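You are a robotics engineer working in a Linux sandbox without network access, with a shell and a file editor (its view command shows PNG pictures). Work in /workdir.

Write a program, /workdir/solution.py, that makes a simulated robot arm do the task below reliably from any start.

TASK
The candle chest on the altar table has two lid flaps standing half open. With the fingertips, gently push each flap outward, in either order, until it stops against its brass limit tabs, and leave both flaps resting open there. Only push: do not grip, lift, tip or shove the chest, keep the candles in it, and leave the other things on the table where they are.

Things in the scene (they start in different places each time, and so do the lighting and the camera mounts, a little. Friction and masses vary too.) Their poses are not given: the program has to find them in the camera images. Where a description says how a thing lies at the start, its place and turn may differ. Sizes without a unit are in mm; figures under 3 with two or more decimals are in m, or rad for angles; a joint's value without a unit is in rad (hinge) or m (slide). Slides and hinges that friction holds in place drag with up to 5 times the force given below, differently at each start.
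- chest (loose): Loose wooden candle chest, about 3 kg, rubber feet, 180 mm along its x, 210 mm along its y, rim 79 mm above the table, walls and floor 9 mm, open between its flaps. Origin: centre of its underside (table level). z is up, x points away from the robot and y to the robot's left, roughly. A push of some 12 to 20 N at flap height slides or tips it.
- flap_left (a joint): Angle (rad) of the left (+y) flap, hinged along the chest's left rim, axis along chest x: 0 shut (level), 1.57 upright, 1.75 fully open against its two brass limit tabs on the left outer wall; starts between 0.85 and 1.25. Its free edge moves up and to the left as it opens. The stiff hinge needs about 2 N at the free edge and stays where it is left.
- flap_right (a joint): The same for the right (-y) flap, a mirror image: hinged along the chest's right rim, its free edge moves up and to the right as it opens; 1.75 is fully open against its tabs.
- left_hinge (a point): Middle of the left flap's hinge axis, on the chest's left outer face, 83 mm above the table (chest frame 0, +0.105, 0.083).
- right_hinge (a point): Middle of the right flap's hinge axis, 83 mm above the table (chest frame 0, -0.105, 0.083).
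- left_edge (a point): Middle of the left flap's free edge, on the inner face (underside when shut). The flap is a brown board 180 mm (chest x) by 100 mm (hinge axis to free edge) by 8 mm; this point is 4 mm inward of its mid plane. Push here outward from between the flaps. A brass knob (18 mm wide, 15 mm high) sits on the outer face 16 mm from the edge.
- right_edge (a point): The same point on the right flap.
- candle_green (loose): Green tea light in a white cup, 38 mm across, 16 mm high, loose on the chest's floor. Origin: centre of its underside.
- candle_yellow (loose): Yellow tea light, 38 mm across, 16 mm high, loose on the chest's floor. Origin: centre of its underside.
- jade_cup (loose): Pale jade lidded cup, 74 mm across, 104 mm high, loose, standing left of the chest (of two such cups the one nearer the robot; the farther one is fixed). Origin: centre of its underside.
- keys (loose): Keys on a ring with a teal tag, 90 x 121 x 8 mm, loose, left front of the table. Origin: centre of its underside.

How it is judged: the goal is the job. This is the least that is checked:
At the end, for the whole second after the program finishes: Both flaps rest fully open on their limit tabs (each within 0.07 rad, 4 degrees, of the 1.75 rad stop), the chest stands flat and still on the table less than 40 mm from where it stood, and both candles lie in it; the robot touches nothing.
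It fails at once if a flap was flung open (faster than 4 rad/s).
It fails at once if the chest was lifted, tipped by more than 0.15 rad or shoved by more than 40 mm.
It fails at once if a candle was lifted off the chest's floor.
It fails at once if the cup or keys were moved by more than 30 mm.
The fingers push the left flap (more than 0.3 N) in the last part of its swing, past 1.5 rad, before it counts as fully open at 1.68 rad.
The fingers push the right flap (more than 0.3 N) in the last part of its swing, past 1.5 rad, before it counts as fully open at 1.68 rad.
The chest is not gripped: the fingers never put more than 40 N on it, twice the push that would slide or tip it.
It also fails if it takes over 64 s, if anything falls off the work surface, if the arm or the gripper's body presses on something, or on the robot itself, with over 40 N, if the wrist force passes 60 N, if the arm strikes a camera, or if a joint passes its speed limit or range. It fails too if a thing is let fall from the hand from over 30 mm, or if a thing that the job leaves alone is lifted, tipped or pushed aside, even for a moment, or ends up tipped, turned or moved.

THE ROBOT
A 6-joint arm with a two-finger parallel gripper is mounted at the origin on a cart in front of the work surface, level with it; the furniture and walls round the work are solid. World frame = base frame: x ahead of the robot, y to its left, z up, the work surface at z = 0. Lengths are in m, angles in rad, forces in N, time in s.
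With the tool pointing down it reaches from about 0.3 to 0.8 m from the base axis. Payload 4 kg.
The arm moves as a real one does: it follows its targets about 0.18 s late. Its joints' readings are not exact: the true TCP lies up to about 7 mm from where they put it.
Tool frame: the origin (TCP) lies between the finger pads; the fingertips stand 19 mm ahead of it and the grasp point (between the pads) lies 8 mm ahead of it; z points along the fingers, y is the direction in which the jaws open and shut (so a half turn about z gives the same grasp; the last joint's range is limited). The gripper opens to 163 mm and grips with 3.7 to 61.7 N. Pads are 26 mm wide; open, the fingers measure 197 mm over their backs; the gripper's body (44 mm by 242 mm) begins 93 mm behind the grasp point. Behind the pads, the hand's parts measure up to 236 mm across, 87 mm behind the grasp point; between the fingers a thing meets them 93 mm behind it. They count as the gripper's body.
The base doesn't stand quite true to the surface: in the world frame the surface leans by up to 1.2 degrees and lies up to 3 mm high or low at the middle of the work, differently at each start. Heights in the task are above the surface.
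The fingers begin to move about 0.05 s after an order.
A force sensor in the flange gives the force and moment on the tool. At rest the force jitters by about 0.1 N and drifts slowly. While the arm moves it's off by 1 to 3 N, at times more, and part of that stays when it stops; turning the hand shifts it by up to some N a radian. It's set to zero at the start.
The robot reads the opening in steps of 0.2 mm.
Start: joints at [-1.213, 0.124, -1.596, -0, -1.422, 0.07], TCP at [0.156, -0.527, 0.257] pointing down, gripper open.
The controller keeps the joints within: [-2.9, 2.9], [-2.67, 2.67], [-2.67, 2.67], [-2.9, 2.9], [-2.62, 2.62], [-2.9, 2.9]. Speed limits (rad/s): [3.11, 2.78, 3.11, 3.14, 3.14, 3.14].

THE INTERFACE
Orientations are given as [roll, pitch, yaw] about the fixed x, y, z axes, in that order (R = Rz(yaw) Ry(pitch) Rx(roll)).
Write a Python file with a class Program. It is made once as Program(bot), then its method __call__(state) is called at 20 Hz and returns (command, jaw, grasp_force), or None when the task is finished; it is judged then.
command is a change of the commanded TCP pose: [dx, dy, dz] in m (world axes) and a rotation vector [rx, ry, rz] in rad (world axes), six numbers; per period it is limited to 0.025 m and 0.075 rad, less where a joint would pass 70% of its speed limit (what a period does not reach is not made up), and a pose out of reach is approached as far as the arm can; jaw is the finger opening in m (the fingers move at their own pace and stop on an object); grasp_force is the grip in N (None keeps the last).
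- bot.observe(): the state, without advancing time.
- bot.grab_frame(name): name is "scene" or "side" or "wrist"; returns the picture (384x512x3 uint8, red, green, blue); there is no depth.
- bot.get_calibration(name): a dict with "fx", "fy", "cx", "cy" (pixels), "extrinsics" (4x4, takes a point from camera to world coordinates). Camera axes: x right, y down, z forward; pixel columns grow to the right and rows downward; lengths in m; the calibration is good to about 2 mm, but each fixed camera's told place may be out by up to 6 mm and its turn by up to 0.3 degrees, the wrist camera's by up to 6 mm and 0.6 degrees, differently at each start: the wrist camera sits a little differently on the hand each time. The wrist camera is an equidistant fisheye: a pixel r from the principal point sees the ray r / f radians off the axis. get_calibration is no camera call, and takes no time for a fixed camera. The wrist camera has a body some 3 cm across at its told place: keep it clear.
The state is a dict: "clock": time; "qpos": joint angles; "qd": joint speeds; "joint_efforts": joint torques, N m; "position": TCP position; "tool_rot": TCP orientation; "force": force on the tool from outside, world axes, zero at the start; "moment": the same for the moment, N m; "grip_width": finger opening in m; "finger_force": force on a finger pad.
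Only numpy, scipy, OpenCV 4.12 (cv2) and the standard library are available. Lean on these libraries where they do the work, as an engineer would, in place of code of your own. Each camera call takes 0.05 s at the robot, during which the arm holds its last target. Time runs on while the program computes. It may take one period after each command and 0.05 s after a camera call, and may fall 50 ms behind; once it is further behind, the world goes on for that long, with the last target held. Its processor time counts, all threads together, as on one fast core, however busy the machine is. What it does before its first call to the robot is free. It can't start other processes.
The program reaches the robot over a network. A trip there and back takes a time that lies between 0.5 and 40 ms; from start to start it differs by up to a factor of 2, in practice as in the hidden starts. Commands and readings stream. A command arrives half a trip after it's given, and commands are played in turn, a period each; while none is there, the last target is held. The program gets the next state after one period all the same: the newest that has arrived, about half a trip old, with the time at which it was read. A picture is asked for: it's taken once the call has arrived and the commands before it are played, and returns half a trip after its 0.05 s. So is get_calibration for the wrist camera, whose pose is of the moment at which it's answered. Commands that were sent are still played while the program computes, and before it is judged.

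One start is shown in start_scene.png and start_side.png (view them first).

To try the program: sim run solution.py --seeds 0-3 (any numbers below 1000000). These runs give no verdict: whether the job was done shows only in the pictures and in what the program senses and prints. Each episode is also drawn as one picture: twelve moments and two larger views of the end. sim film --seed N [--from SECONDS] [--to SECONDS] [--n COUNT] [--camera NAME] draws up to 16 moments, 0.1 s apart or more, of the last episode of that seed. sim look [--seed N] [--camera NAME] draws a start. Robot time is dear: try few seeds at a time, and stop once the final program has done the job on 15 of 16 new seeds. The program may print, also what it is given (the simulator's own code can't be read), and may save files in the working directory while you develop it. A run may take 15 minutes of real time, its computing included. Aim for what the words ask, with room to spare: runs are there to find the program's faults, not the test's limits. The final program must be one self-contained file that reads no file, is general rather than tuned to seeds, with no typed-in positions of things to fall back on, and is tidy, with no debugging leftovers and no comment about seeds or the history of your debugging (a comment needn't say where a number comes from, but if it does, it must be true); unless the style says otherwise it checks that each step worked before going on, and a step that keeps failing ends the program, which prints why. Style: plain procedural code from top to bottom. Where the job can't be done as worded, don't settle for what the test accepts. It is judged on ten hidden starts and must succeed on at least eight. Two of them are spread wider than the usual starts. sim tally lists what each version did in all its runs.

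View /workdir/start_scene.png

View /workdir/start_side.png

```bash
cd /workdir; ls -la; sim --help; nproc; python3 -c "import numpy, scipy, cv2; print(numpy.__version__, scipy.__version__, cv2.__version__)"
```

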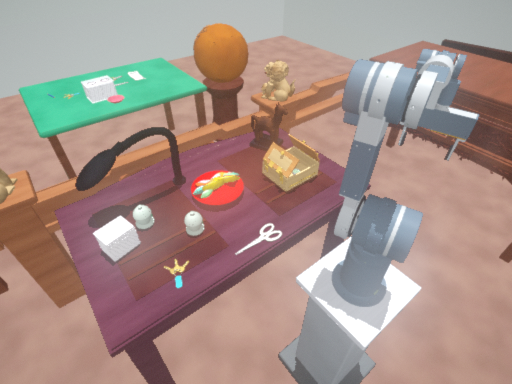

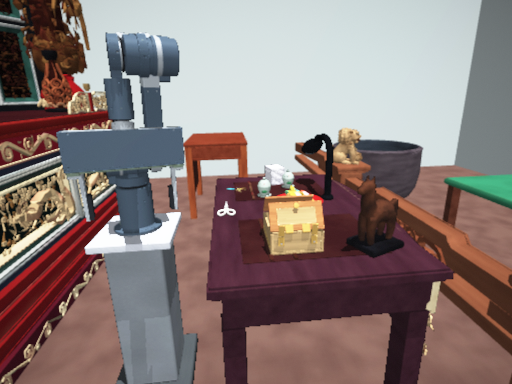

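```text
total 532
drwxr-xr-x  3 agent agent   4096 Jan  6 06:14 .
drwxr-xr-x 23 root  root    4096 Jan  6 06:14 ..
drwxr-xr-x  2 agent agent   4096 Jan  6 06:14 pics
-rw-r--r--  1 agent agent 271863 Jan  1  1970 start_scene.png
-rw-r--r--  1 agent agent 257097 Jan  1  1970 start_side.png
usage: sim [-h] {run,look,film,tally} ...

positional arguments:
  {run,look,film,tally}

options:
  -h, --help            show this help message and exit
4
2.3.5 1.16.1 4.12.0
```

```bash
cd /workdir; sim run --help; sim look --help; sim film --help; sim tally; for s in 0 1 2 3; do sim look --seed $s; done; ls pics
```

```text
usage: sim run [-h] [--seeds SEEDS] [--film] program

positional arguments:
  program

options:
  -h, --help     show this help message and exit
  --seeds SEEDS
  --film
usage: sim look [-h] [--seed SEED] [--camera CAMERA]

options:
  -h, --help       show this help message and exit
  --seed SEED
  --camera CAMERA
usage: sim film [-h] [--seed SEED] [--from START] [--to STOP] [--n N]
                [--camera CAMERA]

options:
  -h, --help       show this help message and exit
  --seed SEED
  --from START
  --to STOP
  --n N
  --camera CAMERA
no runs yet
picture: /workdir/pics/look_1.png
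picture: /workdir/pics/look_2.png
picture: /workdir/pics/look_3.png
picture: /workdir/pics/look_4.png
look_1.png
look_2.png
look_3.png
look_4.png
```

View /workdir/pics/look_1.png

View /workdir/pics/look_2.png

View /workdir/pics/look_3.png

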